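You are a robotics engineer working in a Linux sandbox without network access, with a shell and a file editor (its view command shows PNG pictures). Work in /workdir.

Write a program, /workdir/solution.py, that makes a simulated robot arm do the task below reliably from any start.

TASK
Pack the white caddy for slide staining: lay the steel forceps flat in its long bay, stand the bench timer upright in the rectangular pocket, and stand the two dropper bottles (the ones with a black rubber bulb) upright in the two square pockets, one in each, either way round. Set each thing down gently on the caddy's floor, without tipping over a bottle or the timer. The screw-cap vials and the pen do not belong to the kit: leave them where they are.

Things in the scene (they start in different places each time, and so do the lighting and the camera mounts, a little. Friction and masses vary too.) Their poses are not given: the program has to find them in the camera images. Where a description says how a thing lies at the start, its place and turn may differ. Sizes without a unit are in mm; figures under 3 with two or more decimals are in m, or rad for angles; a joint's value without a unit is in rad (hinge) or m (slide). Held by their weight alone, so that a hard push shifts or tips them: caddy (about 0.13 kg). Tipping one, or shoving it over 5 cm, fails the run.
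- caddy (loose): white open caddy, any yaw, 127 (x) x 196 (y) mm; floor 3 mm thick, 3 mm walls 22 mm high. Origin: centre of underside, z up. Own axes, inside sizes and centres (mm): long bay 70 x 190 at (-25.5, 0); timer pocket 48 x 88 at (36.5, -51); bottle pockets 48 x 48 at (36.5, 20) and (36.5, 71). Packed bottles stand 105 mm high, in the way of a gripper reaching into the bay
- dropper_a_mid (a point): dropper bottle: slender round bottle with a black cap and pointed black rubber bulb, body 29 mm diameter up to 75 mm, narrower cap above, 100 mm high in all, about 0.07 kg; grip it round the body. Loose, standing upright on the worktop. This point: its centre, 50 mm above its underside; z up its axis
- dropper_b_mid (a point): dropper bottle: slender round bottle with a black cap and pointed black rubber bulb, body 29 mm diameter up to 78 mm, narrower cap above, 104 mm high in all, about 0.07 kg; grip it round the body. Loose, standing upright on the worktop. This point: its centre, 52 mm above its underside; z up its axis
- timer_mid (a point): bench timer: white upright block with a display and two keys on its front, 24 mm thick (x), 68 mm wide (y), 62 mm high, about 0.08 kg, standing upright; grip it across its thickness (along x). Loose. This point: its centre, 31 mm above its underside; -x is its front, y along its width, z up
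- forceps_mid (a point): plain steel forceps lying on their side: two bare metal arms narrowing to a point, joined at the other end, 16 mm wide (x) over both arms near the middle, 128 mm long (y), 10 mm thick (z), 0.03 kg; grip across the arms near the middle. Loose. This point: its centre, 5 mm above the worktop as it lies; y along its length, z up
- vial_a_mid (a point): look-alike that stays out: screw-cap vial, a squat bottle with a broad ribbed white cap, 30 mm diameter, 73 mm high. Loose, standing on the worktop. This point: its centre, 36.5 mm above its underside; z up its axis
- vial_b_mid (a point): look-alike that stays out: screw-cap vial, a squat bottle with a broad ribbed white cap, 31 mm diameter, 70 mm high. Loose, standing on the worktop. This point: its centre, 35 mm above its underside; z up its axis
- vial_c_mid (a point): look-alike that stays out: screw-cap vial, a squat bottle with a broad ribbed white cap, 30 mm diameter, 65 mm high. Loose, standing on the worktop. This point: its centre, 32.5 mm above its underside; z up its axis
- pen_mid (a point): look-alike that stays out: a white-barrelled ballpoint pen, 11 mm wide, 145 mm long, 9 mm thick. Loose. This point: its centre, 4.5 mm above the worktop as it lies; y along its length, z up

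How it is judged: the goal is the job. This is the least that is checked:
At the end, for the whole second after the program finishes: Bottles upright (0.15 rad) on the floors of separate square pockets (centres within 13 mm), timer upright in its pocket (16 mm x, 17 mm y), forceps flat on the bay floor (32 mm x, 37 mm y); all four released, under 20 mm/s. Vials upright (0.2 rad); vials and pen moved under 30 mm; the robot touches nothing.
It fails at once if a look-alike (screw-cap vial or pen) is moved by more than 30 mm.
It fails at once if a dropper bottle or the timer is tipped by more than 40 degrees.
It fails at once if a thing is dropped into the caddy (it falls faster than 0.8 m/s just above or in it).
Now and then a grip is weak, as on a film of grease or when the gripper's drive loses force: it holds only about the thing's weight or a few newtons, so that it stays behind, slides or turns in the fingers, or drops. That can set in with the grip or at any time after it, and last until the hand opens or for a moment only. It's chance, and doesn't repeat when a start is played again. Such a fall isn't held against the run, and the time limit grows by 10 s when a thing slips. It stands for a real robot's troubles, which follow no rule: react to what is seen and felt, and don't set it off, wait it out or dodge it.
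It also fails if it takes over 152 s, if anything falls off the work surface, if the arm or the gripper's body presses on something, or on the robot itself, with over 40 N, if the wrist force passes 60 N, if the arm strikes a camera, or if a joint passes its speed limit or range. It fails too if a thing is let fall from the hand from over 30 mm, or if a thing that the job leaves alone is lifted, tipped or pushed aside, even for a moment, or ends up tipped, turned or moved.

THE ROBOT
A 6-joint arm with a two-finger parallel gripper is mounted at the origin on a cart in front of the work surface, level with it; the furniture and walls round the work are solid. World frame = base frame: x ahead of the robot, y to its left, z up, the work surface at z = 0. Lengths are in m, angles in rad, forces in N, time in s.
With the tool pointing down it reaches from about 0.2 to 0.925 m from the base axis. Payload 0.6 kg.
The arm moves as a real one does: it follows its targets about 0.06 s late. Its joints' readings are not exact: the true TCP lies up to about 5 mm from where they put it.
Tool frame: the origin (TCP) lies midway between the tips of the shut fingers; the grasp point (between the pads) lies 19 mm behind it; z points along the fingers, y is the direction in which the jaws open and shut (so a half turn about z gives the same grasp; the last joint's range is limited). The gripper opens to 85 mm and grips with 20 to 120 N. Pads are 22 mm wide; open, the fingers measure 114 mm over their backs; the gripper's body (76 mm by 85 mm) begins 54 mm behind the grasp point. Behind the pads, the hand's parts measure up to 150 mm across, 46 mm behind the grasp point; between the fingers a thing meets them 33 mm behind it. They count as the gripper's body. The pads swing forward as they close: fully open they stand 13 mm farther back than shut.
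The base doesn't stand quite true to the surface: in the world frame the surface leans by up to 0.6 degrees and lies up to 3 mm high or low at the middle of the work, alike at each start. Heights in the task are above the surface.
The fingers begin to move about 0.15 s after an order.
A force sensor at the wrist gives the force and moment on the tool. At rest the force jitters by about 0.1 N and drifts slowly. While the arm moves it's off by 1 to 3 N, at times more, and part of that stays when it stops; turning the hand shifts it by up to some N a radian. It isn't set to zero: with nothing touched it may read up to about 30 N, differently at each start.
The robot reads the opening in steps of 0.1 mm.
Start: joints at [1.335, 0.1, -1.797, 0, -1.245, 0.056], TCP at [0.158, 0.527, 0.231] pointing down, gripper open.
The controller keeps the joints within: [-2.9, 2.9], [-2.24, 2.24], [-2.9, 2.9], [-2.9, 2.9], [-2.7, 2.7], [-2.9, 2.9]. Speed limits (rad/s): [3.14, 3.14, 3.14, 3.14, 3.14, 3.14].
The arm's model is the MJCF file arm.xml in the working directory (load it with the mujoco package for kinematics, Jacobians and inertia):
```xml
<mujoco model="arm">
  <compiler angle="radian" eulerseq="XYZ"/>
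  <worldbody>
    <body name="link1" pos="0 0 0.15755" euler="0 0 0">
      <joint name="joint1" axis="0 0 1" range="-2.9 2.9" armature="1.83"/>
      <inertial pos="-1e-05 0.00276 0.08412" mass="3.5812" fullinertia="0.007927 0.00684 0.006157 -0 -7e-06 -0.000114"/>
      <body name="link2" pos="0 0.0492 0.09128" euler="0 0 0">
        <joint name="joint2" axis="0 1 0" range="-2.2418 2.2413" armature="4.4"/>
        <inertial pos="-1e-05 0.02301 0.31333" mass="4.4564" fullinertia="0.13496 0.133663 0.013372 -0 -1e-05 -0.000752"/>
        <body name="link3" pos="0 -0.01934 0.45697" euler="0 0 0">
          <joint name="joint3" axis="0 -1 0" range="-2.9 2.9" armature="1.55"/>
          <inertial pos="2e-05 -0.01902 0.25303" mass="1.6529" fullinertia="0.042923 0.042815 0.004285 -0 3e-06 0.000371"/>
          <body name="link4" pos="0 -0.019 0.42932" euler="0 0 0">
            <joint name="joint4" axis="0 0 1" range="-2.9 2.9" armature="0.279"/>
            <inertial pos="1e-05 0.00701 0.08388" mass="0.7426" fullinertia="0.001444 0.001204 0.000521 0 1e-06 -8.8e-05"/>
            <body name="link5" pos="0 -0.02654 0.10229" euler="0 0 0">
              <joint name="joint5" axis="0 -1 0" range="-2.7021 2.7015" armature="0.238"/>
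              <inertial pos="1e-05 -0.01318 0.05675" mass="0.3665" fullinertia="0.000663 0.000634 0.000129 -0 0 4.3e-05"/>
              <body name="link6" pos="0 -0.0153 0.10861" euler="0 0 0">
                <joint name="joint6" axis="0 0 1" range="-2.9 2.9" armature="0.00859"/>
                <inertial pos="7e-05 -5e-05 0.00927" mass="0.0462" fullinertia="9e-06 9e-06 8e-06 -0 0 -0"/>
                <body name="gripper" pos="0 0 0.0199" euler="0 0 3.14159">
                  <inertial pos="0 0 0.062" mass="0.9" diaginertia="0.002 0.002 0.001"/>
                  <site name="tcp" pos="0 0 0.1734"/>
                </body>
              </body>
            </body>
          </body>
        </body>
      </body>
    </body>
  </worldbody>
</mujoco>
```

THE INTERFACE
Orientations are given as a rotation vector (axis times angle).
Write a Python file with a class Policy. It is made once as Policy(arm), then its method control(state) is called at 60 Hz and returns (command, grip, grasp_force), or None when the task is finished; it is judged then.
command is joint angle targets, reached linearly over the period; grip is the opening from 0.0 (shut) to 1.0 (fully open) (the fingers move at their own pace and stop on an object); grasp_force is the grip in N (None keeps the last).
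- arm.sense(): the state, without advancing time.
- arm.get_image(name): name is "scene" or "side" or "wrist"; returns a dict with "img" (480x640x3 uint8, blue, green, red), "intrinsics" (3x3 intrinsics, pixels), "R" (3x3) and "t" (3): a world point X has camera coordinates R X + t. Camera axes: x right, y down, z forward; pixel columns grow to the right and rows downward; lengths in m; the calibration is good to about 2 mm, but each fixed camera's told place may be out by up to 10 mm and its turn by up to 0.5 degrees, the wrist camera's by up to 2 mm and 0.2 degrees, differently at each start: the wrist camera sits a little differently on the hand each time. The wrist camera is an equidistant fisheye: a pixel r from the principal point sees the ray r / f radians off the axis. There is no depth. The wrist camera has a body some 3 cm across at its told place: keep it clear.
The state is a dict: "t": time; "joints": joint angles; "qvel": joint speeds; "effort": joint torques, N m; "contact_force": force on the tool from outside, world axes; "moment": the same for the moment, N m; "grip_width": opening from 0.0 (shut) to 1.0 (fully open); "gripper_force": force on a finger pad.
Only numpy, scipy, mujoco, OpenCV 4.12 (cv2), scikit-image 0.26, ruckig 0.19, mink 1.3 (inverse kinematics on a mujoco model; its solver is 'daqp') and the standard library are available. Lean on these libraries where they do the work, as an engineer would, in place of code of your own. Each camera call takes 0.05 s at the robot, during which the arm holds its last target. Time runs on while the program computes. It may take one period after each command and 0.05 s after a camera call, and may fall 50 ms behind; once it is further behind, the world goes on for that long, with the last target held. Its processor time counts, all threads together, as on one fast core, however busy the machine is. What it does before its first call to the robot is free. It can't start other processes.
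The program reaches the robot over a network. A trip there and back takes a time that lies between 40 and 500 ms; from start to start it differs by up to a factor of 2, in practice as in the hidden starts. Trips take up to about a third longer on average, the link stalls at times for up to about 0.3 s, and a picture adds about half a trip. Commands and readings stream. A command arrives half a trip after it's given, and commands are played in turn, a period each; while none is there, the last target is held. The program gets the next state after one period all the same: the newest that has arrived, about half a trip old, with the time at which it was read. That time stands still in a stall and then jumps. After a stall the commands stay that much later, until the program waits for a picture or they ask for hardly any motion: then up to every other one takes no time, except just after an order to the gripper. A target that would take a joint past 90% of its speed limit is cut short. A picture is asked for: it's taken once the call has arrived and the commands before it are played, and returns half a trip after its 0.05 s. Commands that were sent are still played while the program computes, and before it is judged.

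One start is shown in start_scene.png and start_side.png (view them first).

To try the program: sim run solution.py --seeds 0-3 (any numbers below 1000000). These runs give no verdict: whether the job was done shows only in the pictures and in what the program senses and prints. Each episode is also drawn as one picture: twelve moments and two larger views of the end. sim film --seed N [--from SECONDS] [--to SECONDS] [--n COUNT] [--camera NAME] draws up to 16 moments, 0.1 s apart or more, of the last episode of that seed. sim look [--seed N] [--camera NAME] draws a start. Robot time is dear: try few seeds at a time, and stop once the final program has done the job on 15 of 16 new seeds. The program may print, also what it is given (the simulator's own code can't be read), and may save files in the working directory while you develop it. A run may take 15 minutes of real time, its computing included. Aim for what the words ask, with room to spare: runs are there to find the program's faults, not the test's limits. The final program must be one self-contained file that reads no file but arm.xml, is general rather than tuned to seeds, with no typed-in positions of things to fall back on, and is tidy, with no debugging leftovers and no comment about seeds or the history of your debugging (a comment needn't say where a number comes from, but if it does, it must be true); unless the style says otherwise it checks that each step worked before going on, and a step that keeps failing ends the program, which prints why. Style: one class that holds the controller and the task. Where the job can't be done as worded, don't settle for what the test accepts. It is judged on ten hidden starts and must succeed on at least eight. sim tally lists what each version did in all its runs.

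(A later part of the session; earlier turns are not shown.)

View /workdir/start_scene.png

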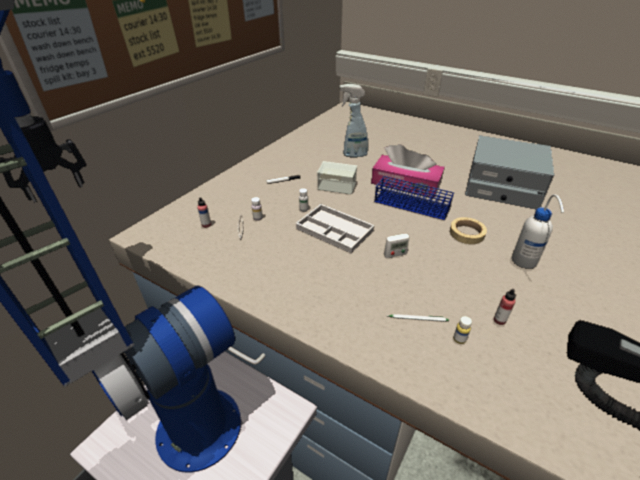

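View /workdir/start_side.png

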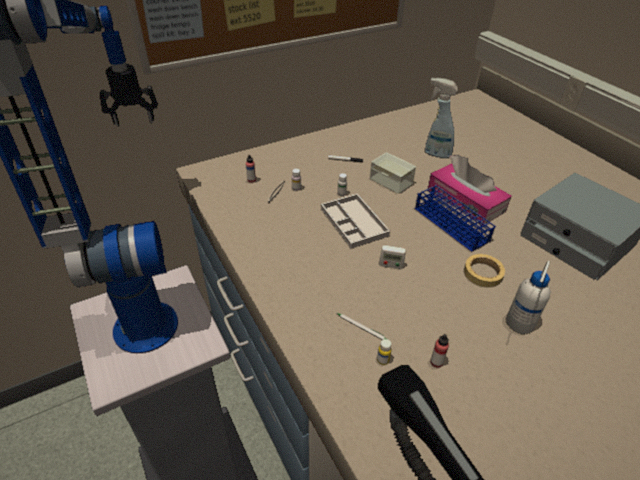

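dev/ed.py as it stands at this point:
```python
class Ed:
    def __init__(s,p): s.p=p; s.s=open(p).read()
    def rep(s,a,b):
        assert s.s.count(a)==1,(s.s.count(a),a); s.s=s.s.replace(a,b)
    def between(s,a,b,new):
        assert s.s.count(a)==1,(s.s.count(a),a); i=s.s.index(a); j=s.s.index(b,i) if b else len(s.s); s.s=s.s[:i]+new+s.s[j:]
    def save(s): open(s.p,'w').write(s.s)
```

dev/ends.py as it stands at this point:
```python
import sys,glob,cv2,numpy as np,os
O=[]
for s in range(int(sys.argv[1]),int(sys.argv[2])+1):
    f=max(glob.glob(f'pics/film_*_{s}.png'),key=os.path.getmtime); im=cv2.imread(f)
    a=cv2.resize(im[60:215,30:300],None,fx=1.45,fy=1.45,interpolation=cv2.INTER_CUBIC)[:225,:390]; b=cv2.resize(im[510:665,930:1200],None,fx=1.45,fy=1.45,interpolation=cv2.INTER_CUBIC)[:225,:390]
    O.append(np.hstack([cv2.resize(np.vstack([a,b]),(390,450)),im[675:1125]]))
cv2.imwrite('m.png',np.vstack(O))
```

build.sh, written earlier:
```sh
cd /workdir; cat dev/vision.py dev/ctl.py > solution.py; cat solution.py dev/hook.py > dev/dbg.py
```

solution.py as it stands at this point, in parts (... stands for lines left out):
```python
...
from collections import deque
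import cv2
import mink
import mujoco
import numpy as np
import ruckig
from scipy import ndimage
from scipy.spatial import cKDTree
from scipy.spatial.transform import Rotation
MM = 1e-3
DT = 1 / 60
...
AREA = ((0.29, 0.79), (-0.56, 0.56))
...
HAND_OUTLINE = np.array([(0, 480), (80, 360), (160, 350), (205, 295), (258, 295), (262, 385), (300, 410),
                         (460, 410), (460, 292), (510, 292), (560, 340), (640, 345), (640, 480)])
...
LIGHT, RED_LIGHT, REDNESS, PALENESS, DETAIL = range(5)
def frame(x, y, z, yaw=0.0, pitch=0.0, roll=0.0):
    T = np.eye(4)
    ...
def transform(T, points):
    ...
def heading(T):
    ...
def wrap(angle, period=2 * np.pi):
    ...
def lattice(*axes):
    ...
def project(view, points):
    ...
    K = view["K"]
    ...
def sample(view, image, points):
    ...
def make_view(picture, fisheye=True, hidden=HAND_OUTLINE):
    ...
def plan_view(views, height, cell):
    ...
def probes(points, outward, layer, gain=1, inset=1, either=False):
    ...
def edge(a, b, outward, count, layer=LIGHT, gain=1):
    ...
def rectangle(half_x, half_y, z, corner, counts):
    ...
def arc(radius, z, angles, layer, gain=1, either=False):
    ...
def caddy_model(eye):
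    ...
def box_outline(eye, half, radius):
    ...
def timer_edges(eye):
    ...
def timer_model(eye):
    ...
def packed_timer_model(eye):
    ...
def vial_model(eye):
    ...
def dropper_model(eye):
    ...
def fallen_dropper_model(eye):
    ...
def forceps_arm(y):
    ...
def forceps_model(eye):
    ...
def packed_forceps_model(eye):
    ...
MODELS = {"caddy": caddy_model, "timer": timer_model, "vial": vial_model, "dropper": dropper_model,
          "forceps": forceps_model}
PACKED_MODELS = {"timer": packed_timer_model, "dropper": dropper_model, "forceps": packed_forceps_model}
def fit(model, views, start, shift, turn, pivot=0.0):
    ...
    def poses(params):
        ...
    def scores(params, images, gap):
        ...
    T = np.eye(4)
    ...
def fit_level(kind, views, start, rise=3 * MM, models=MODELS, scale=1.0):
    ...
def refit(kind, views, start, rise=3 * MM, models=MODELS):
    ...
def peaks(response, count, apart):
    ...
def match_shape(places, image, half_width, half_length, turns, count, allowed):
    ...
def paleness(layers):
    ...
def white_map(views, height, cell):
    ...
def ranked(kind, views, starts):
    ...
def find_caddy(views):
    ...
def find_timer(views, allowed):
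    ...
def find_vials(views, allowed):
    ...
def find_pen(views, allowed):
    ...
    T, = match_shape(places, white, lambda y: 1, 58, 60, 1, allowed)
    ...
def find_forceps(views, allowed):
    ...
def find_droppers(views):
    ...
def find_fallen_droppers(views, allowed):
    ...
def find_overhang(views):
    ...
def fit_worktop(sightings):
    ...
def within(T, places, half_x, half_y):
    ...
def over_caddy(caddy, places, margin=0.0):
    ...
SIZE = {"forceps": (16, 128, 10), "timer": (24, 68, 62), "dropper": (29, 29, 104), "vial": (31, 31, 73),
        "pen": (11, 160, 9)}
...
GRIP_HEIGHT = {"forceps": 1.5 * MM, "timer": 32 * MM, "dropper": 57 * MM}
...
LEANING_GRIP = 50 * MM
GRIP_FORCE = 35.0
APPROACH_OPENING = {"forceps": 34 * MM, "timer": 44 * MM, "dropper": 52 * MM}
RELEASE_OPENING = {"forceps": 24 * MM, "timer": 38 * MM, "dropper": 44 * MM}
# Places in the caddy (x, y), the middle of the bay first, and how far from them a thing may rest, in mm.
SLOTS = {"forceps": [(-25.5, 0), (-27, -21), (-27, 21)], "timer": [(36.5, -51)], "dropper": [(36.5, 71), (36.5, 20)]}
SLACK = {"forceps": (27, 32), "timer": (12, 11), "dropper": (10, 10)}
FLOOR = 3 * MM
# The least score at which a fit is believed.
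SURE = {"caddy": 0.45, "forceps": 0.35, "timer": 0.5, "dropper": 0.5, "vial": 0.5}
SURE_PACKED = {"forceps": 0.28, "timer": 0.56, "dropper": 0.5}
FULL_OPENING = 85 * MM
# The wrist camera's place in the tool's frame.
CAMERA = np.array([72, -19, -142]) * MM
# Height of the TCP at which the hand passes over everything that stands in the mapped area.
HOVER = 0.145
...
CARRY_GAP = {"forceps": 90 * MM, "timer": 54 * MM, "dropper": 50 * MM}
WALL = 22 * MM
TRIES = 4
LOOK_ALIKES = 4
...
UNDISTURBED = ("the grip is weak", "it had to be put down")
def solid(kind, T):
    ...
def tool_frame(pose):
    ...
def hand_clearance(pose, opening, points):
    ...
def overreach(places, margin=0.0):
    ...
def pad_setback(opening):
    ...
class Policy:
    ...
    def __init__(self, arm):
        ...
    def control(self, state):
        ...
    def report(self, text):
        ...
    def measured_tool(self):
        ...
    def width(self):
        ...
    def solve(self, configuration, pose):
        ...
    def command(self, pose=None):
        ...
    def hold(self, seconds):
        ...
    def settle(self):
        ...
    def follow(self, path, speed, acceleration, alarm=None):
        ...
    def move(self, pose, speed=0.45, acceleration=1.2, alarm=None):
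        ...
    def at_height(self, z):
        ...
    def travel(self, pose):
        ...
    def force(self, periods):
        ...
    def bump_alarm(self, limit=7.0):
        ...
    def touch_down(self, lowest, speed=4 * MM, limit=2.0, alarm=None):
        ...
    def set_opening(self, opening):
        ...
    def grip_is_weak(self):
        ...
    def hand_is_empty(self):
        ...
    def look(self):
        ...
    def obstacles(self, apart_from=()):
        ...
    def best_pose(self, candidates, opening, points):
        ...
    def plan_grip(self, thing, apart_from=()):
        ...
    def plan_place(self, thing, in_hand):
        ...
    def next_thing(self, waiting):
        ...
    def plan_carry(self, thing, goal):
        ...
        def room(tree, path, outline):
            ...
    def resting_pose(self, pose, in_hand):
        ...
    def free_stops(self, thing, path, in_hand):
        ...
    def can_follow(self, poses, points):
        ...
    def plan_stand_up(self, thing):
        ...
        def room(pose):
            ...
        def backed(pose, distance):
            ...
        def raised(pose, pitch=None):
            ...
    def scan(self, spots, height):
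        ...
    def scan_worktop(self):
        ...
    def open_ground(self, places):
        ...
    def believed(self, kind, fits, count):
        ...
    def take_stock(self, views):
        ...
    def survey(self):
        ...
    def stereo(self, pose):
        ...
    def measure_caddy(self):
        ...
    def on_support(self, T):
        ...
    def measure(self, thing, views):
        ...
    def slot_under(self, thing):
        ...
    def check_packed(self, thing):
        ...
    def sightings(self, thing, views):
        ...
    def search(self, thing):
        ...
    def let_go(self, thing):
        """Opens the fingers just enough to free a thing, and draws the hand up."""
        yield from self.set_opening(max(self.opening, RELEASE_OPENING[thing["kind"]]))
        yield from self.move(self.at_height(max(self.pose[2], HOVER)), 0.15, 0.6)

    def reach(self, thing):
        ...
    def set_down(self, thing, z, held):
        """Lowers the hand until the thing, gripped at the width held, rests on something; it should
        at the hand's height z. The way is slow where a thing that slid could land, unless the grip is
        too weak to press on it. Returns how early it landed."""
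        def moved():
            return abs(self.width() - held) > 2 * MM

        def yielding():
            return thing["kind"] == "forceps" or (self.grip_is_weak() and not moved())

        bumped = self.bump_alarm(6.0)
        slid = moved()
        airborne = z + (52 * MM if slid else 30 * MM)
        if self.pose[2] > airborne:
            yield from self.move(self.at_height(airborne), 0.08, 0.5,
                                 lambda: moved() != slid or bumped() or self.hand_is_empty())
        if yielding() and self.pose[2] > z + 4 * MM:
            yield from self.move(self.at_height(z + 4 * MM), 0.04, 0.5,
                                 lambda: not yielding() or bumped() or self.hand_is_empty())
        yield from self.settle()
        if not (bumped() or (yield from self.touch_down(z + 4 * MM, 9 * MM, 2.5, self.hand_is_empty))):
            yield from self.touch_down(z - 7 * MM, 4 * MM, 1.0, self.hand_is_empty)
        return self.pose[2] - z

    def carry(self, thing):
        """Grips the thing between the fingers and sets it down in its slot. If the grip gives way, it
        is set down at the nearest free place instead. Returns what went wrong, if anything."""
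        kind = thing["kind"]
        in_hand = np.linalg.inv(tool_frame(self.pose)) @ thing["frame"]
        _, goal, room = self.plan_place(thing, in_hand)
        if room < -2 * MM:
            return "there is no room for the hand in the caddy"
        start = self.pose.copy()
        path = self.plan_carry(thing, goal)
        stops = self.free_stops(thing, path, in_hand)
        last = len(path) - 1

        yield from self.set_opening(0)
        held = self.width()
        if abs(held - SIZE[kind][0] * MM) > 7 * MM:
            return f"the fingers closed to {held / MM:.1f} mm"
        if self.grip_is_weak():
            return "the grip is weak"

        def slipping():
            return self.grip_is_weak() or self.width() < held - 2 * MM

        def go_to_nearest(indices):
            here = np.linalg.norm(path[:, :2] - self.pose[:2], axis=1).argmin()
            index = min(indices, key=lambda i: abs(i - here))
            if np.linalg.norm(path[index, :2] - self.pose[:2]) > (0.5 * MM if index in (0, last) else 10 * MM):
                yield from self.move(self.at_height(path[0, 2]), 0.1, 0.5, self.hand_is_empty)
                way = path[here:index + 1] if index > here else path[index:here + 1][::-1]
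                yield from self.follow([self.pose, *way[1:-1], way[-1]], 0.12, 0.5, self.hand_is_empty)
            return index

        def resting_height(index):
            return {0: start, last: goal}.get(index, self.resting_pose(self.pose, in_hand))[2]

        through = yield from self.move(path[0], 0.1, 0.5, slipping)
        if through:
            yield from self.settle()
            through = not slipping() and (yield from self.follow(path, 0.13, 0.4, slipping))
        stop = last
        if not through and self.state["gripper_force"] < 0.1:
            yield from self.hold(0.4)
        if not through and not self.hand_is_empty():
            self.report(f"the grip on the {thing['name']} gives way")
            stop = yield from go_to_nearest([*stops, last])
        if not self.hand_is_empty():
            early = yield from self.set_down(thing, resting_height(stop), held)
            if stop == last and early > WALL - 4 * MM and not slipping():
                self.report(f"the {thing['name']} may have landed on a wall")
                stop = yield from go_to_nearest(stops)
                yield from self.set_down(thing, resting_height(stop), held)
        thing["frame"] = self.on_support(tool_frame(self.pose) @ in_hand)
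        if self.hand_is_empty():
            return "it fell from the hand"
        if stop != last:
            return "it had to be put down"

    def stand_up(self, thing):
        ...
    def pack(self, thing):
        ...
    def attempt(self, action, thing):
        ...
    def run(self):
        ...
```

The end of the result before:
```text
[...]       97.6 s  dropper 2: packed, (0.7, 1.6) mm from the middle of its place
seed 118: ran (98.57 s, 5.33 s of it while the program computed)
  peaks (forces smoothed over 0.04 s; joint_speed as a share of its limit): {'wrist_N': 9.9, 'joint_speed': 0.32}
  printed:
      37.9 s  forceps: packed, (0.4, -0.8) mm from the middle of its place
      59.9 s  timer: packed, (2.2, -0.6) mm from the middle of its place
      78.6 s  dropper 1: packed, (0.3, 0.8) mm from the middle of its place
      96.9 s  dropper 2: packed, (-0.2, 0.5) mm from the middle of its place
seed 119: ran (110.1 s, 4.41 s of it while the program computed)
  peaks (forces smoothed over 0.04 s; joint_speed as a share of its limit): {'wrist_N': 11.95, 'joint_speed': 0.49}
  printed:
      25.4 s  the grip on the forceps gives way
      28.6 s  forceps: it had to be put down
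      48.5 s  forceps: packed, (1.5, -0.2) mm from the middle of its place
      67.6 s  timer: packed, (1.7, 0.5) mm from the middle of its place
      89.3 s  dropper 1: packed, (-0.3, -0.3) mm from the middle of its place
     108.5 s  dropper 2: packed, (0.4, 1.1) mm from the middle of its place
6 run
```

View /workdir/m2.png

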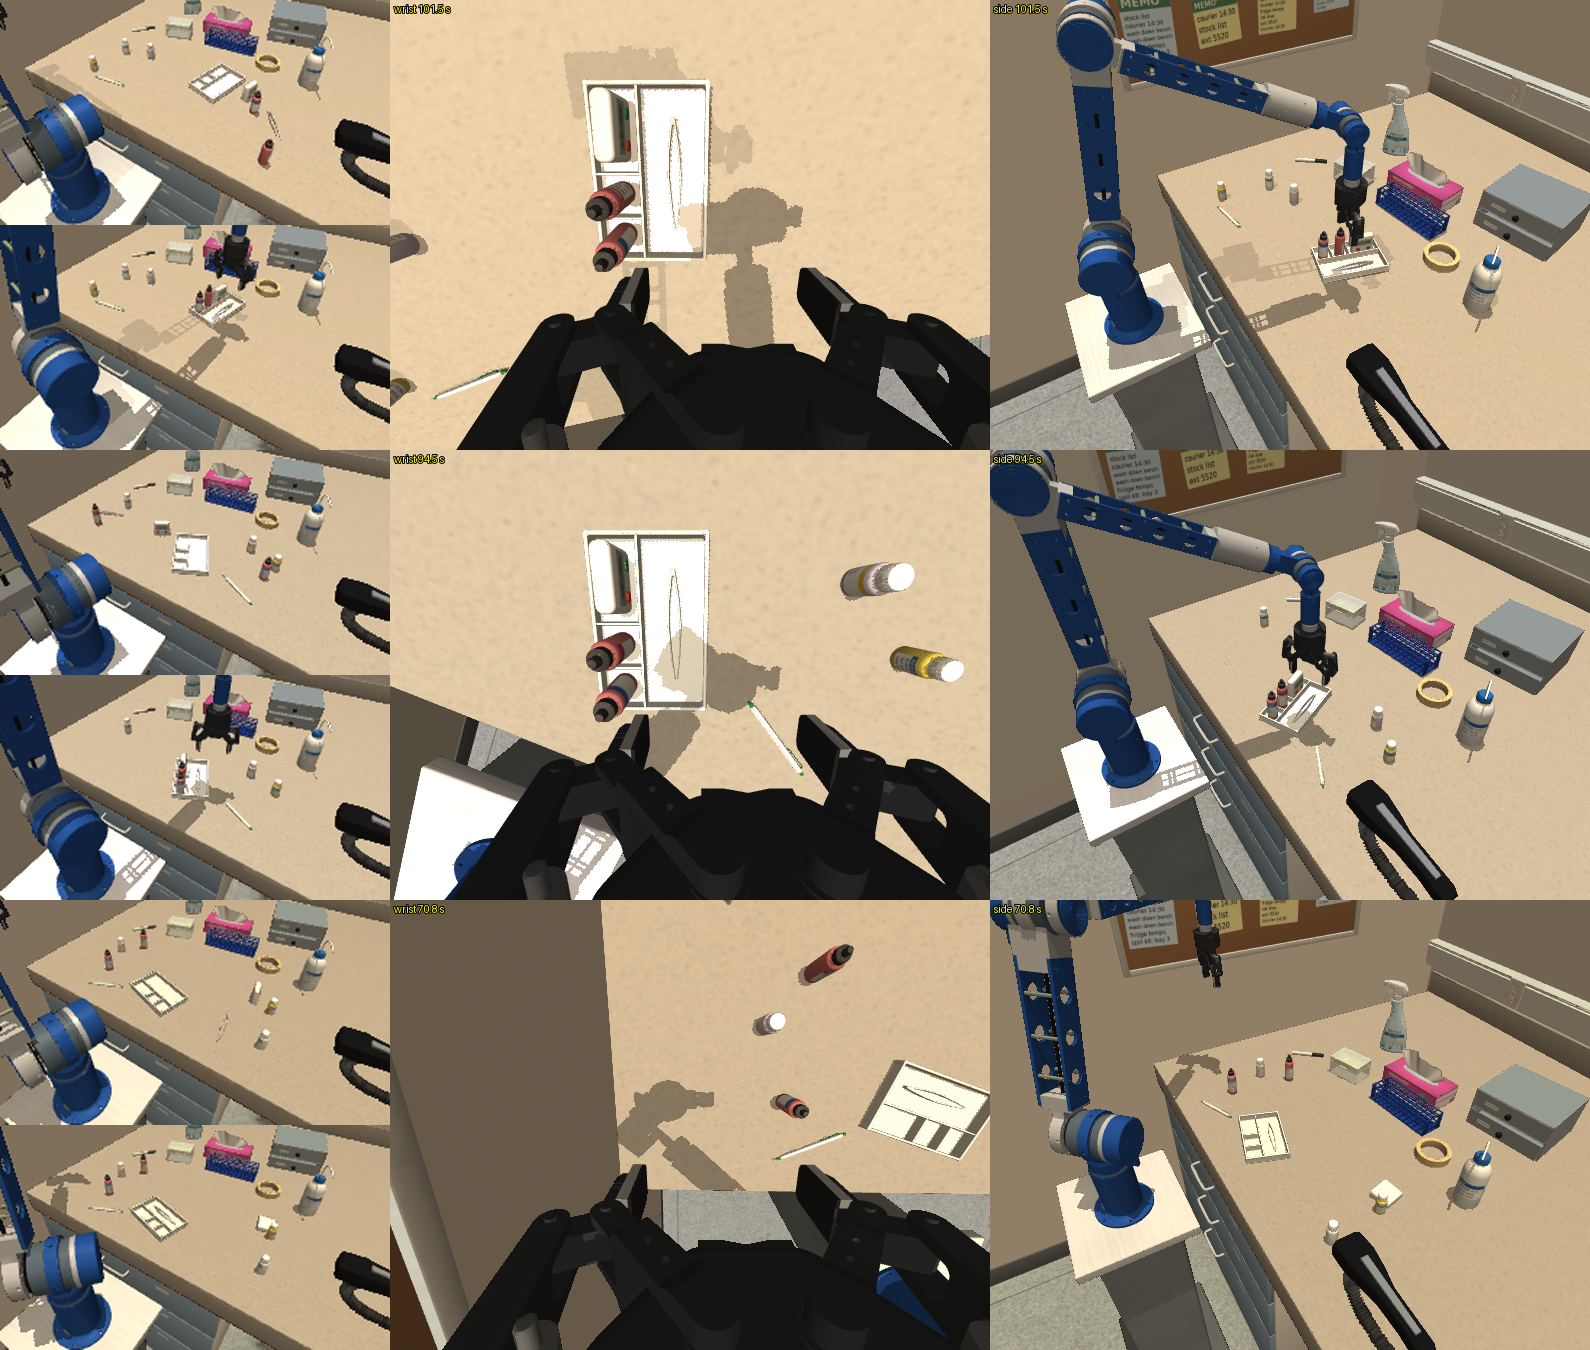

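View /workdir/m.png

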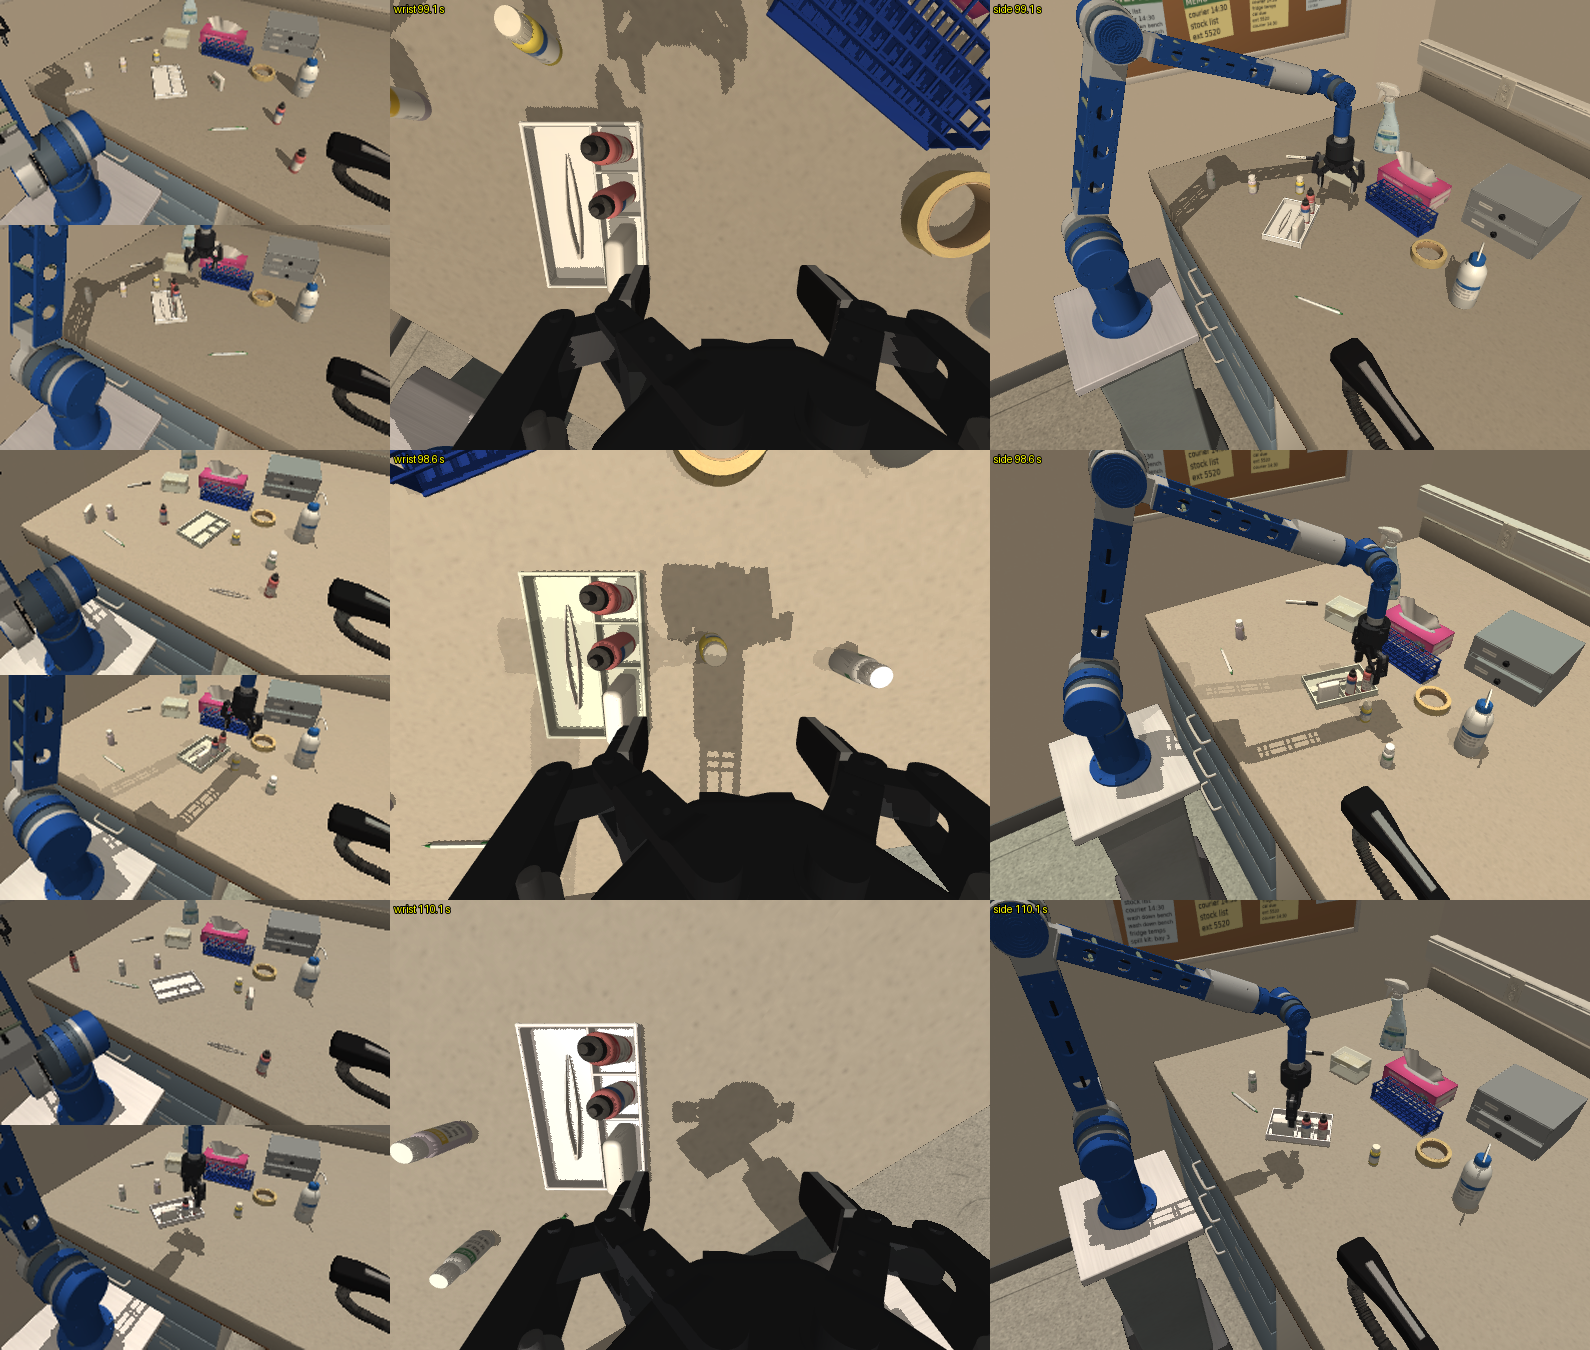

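```bash
cd /workdir; sim film --seed 116 --from 52.0 --to 55.6 --n 16 --camera wrist;  sim film --seed 116 --from 52.0 --to 55.6 --n 16 --camera side
```

```text
picture: /workdir/pics/part_4_116.png
picture: /workdir/pics/part_5_116.png
```

View /workdir/pics/part_4_116.png

View /workdir/pics/part_5_116.png

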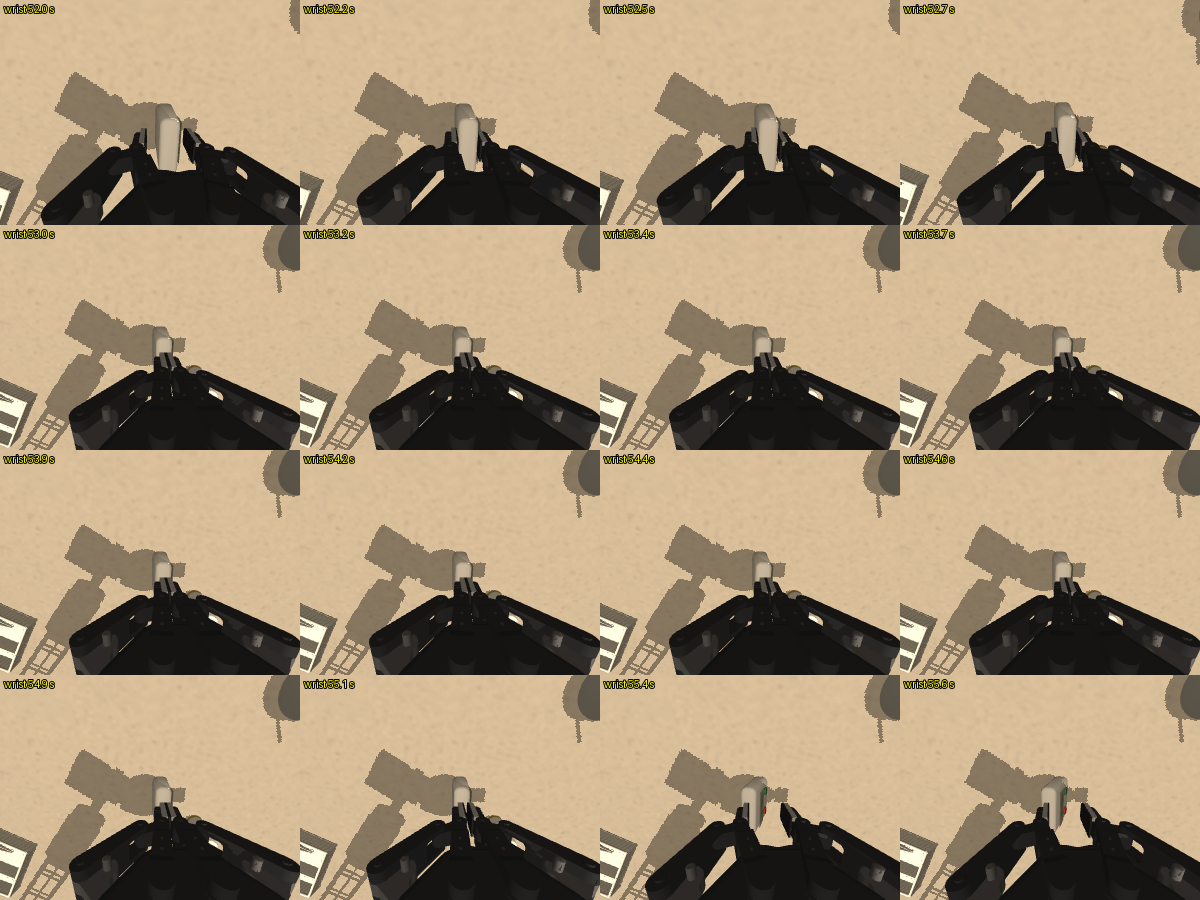

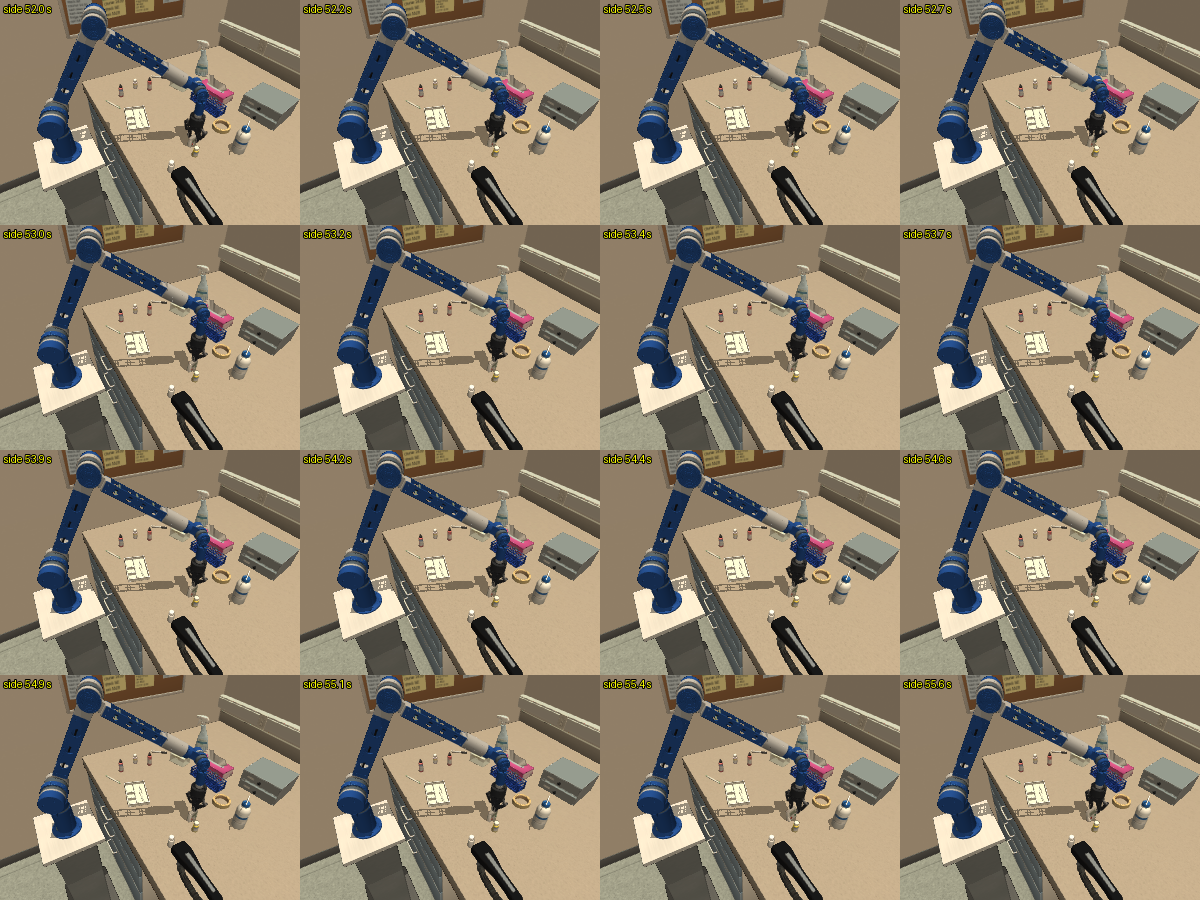

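```bash
cd /workdir/dev; python - <<'E'
from ed import Ed
e=Ed('ctl.py')
e.rep('''        """Opens the fingers just enough to free a thing, and draws the hand up."""
        yield from self.set_opening(''','''        """Opens the fingers just enough to free a thing, and draws the hand up. Fingers that have shut
        may be on top of the thing and would drag it over, so they rise first."""
        if self.hand_is_empty():
            yield from self.move(self.at_height(max(self.pose[2], HOVER)), 0.15, 0.6)
        yield from self.set_opening(''')
e.between('        airborne = z + (52','        return self.pose[2] - z','''        airborne = z + (52 * MM if slid else 34 * MM)
        if self.pose[2] > airborne:
            yield from self.move(self.at_height(airborne), 0.08, 0.5,
                                 lambda: moved() != slid or bumped() or self.hand_is_empty())
            yield from self.settle()
        if yielding() and self.pose[2] > z + 4 * MM:
            yield from self.move(self.at_height(z + 4 * MM), 0.04 if thing["kind"] == "forceps" else 0.02, 0.5,
                                 lambda: not yielding() or bumped() or self.hand_is_empty())
            yield from self.settle()
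        if not (bumped() or (yield from self.touch_down(z + 4 * MM, 9 * MM, 2.5, self.hand_is_empty))):
            yield from self.touch_down(z - 7 * MM, 4 * MM, 1.0, self.hand_is_empty)
        if moved():
            # The fingertips may rest on the thing's shoulder.
            yield from self.move(self.at_height(self.pose[2] + 1 * MM), 0.02)
''')
e.between('        through = yield from self.move(path[0]','        if not through and not self.hand_is_empty','''        through = yield from self.move(path[0], 0.1 if kind == "forceps" else 0.05, 0.4, slipping)
        if through:
            yield from self.settle()
            through = not slipping() and (yield from self.follow(path, 0.13, 0.4, slipping))
        if not through:
            yield from self.settle()
            if self.state["gripper_force"] < 0.1:
                yield from self.hold(0.3)
        stop = last
''')
e.save()
E
cat > behind.py <<'E'


_P2 = Policy
class Policy(_P2):
    """Test only: keeps the fingers loose during the first part of a lift, hidden from the program."""
    done = (); loose = None; mask = -1
    def next_thing(self, waiting):
        return sorted(waiting, key=lambda t: ['timer', 'dropper', 'forceps'].index(t['kind']))[0]
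    def carry(self, thing):
        self.cur = thing
        return (yield from super().carry(thing))
    def move(self, pose, speed=0.45, acceleration=1.2, alarm=None):
        if alarm is not None and alarm.__name__ == 'slipping' and self.cur['name'] not in self.done and self.cur['kind'] != 'forceps':
            self.done += (self.cur['name'],); self.w = self.width(); self.report('TEST stays behind')
            self.loose = self.pose[2] + {'timer': .020, 'dropper 1': .016, 'dropper 2': .030}[self.cur['name']]
        return (yield from super().move(pose, speed, acceleration, alarm))
    def control(self, st):
        if self.loose: self.mask = st['t'] + .25
        if st['t'] < self.mask: st = dict(st, gripper_force=35.)
        r = super().control(st)
        if r is not None and self.loose:
            r = (r[0], (self.w + .003) / .085, r[2])
            if self.pose[2] > self.loose: self.loose = None
        return r
E
cd ..; sh dev/build.sh; cat dev/dbg.py dev/behind.py > dev/dbg2.py; sim run dev/dbg2.py --seeds 116
```

```text
seed 116: ran (122.58 s, 5.56 s of it while the program computed)
  peaks (forces smoothed over 0.04 s; joint_speed as a share of its limit): {'wrist_N': 11.28, 'joint_speed': 0.49}
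  printed:
       9.2 s  survey caddy[435.   52.2   0.8] vial[ 576.3 -341.7   -3.2] vial[ 412.8 -357.1    4.5] vial[582.7 361.1  -3.8] pen[366. 252.   0.] forceps[ 417.4 -225.     2.1] timer[ 613.2 -270.2   -0.2] dropper[451.7 316.8  -3.7] dropper[661.4 290.   -2.5]
       scores [('cadd', 0.63), ('cadd', 0.47), ('cadd', 0.64), ('cadd', 0.46), ('cadd', 0.45), ('cadd', 0.64), ('time', 0.86), ('time', 0.07), ('time', 0.37), ('time', 0.34), ('vial', 0.89), ('vial', 0.79), ('vial', 0.85), ('vial', 0.43), ('vial', 0.29), ('forc', 0.58), ('forc', 0.25), ('forc', 0.12), ('forc', 0.06), ('drop', 0.83), ('drop', 0.83), ('drop', 0.21), ('drop', 0.13)]
          fit caddy 0.77 at [435.8  51.4   0.7] moved [ 0.8 -0.9 -0.2] 0.3
      15.6 s  reach timer room 25
          fit timer 0.80 at [ 614.1 -268.9    0.9] moved [0.9 1.3 0. ] 1.9
      21.1 s  TEST stays behind
      22.1 s  the grip on the timer gives way
      23.4 s  landed 27.9 held 20.3 width 17.5 force 34.9
      24.7 s  timer: it had to be put down
      24.7 s  reach timer room 28
          fit timer 0.81 at [ 613.2 -267.9    0.9] moved [-0.9  1.1  0. ] 0.3
      41.4 s  landed -1.8 held 20.3 width 20.3 force 39.1
          fit timer 0.82 at [419.  111.1   3.7] moved [ 1.5 -0.3  0. ] -1.6
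      44.9 s  timer: packed, (-1.5, -0.2) mm from the middle of its place
      44.9 s  reach dropper room 88
          fit dropper 0.90 at [450.6 317.   -4.5] moved [-1.2  0.3 -2.9] 0.0
      50.0 s  TEST stays behind
      50.9 s  the grip on the dropper 1 gives way
      52.3 s  landed 21.8 held 27.9 width 28.1 force 13.8
      53.5 s  dropper 1: it had to be put down
      53.5 s  reach dropper room 88
          fit dropper 0.91 at [449.1 316.1  -4.5] moved [-1.5 -0.9 -2.9] 0.0
      69.3 s  landed -2.9 held 27.9 width 27.9 force 35.3
          fit dropper 0.82 at [378.8  -3.1   3.7] moved [0.2 1.1 0. ] 0.0
      72.5 s  dropper 1: packed, (0.1, -1.1) mm from the middle of its place
      72.5 s  reach dropper room 48
          fit dropper 0.93 at [660.9 292.   -2.5] moved [-0.5  2.   0.3] 0.0
      77.8 s  TEST stays behind
      79.0 s  the grip on the dropper 2 gives way
      80.2 s  landed 40.1 held 27.9 width 18.5 force 34.6
      81.3 s  dropper 2: it had to be put down
      81.3 s  reach dropper room 47
          fit dropper 0.93 at [660.2 291.6  -2.1] moved [-0.7 -0.3  0.6] 0.0
      97.0 s  landed -0.3 held 27.9 width 27.9 force 35.2
          fit dropper 0.92 at [395.1  44.7   3.7] moved [0.3 0.6 0. ] 0.0
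     100.1 s  dropper 2: packed, (-0.1, -0.6) mm from the middle of its place
     100.1 s  reach forceps room 50
          fit forceps 0.77 at [ 418.7 -225.3    1.7] moved [ 1.3 -0.3 -0.2] -0.1
     117.2 s  landed -0.2 held 13.6 width 13.6 force 37.2
          fit forceps 0.92 at [468.6  63.6   3.7] moved [0.5 0.9 0. ] 0.4
     121.0 s  forceps: packed, (-1.6, -22.0) mm from the middle of its place
    saved 15
seed 116 drawn, picture: /workdir/pics/film_43_116.png
1 run
```

```bash
cd /workdir/dev; python - <<'E'
from ed import Ed
e=Ed('ctl.py'); e.rep('"vial": 0.5}','"vial": 0.6}'); e.save()
E
cd ..; sh dev/build.sh; awk 'length>120' solution.py; md5sum solution.py; sim run solution.py --seeds 130-133 | grep -v drawn; python dev/ends.py 130 133
```

View /workdir/m.png

```text
2ad25c63889b4561829de6623800d3f8  solution.py
seed 130: ran (97.01 s, 4.25 s of it while the program computed)
  peaks (forces smoothed over 0.04 s; joint_speed as a share of its limit): {'wrist_N': 9.43, 'joint_speed': 0.48}
  printed:
      36.3 s  forceps: packed, (2.9, 1.6) mm from the middle of its place
      57.4 s  timer: packed, (0.2, -1.2) mm from the middle of its place
      76.0 s  dropper 1: packed, (1.9, 0.8) mm from the middle of its place
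      95.4 s  dropper 2: packed, (2.1, 0.8) mm from the middle of its place
seed 131: ran (110.1 s, 8.54 s of it while the program computed)
  peaks (forces smoothed over 0.04 s; joint_speed as a share of its limit): {'wrist_N': 8.12, 'joint_speed': 0.44}
  printed:
       9.3 s  cannot find the forceps; looking again
      49.1 s  forceps: packed, (-0.0, -0.0) mm from the middle of its place
      68.0 s  timer: packed, (1.9, -0.9) mm from the middle of its place
      88.7 s  dropper 1: packed, (-0.7, -0.1) mm from the middle of its place
     108.5 s  dropper 2: packed, (-0.4, 0.6) mm from the middle of its place
seed 132: ran (122.45 s, 8.91 s of it while the program computed)
  peaks (forces smoothed over 0.04 s; joint_speed as a share of its limit): {'wrist_N': 13.85, 'joint_speed': 0.42}
  printed:
       9.3 s  cannot find the forceps; looking again
      49.7 s  forceps: packed, (-1.6, -0.2) mm from the middle of its place
      57.8 s  the grip on the timer gives way
      63.5 s  timer: it had to be put down
      82.6 s  timer: packed, (-2.6, -0.4) mm from the middle of its place
     101.4 s  dropper 1: packed, (-0.9, -0.7) mm from the middle of its place
     120.9 s  dropper 2: packed, (-0.8, -1.5) mm from the middle of its place
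seed 133: ran (107.22 s, 4.98 s of it while the program computed)
  peaks (forces smoothed over 0.04 s; joint_speed as a share of its limit): {'wrist_N': 8.83, 'joint_speed': 0.4}
  printed:
      36.8 s  forceps: packed, (-0.2, 1.5) mm from the middle of its place
      58.3 s  timer: packed, (0.9, -1.2) mm from the middle of its place
      64.6 s  the grip on the dropper 1 gives way
      67.1 s  dropper 1: it had to be put down
      85.9 s  dropper 1: packed, (0.7, -0.7) mm from the middle of its place
     105.7 s  dropper 2: packed, (0.4, 0.0) mm from the middle of its place
4 run
```

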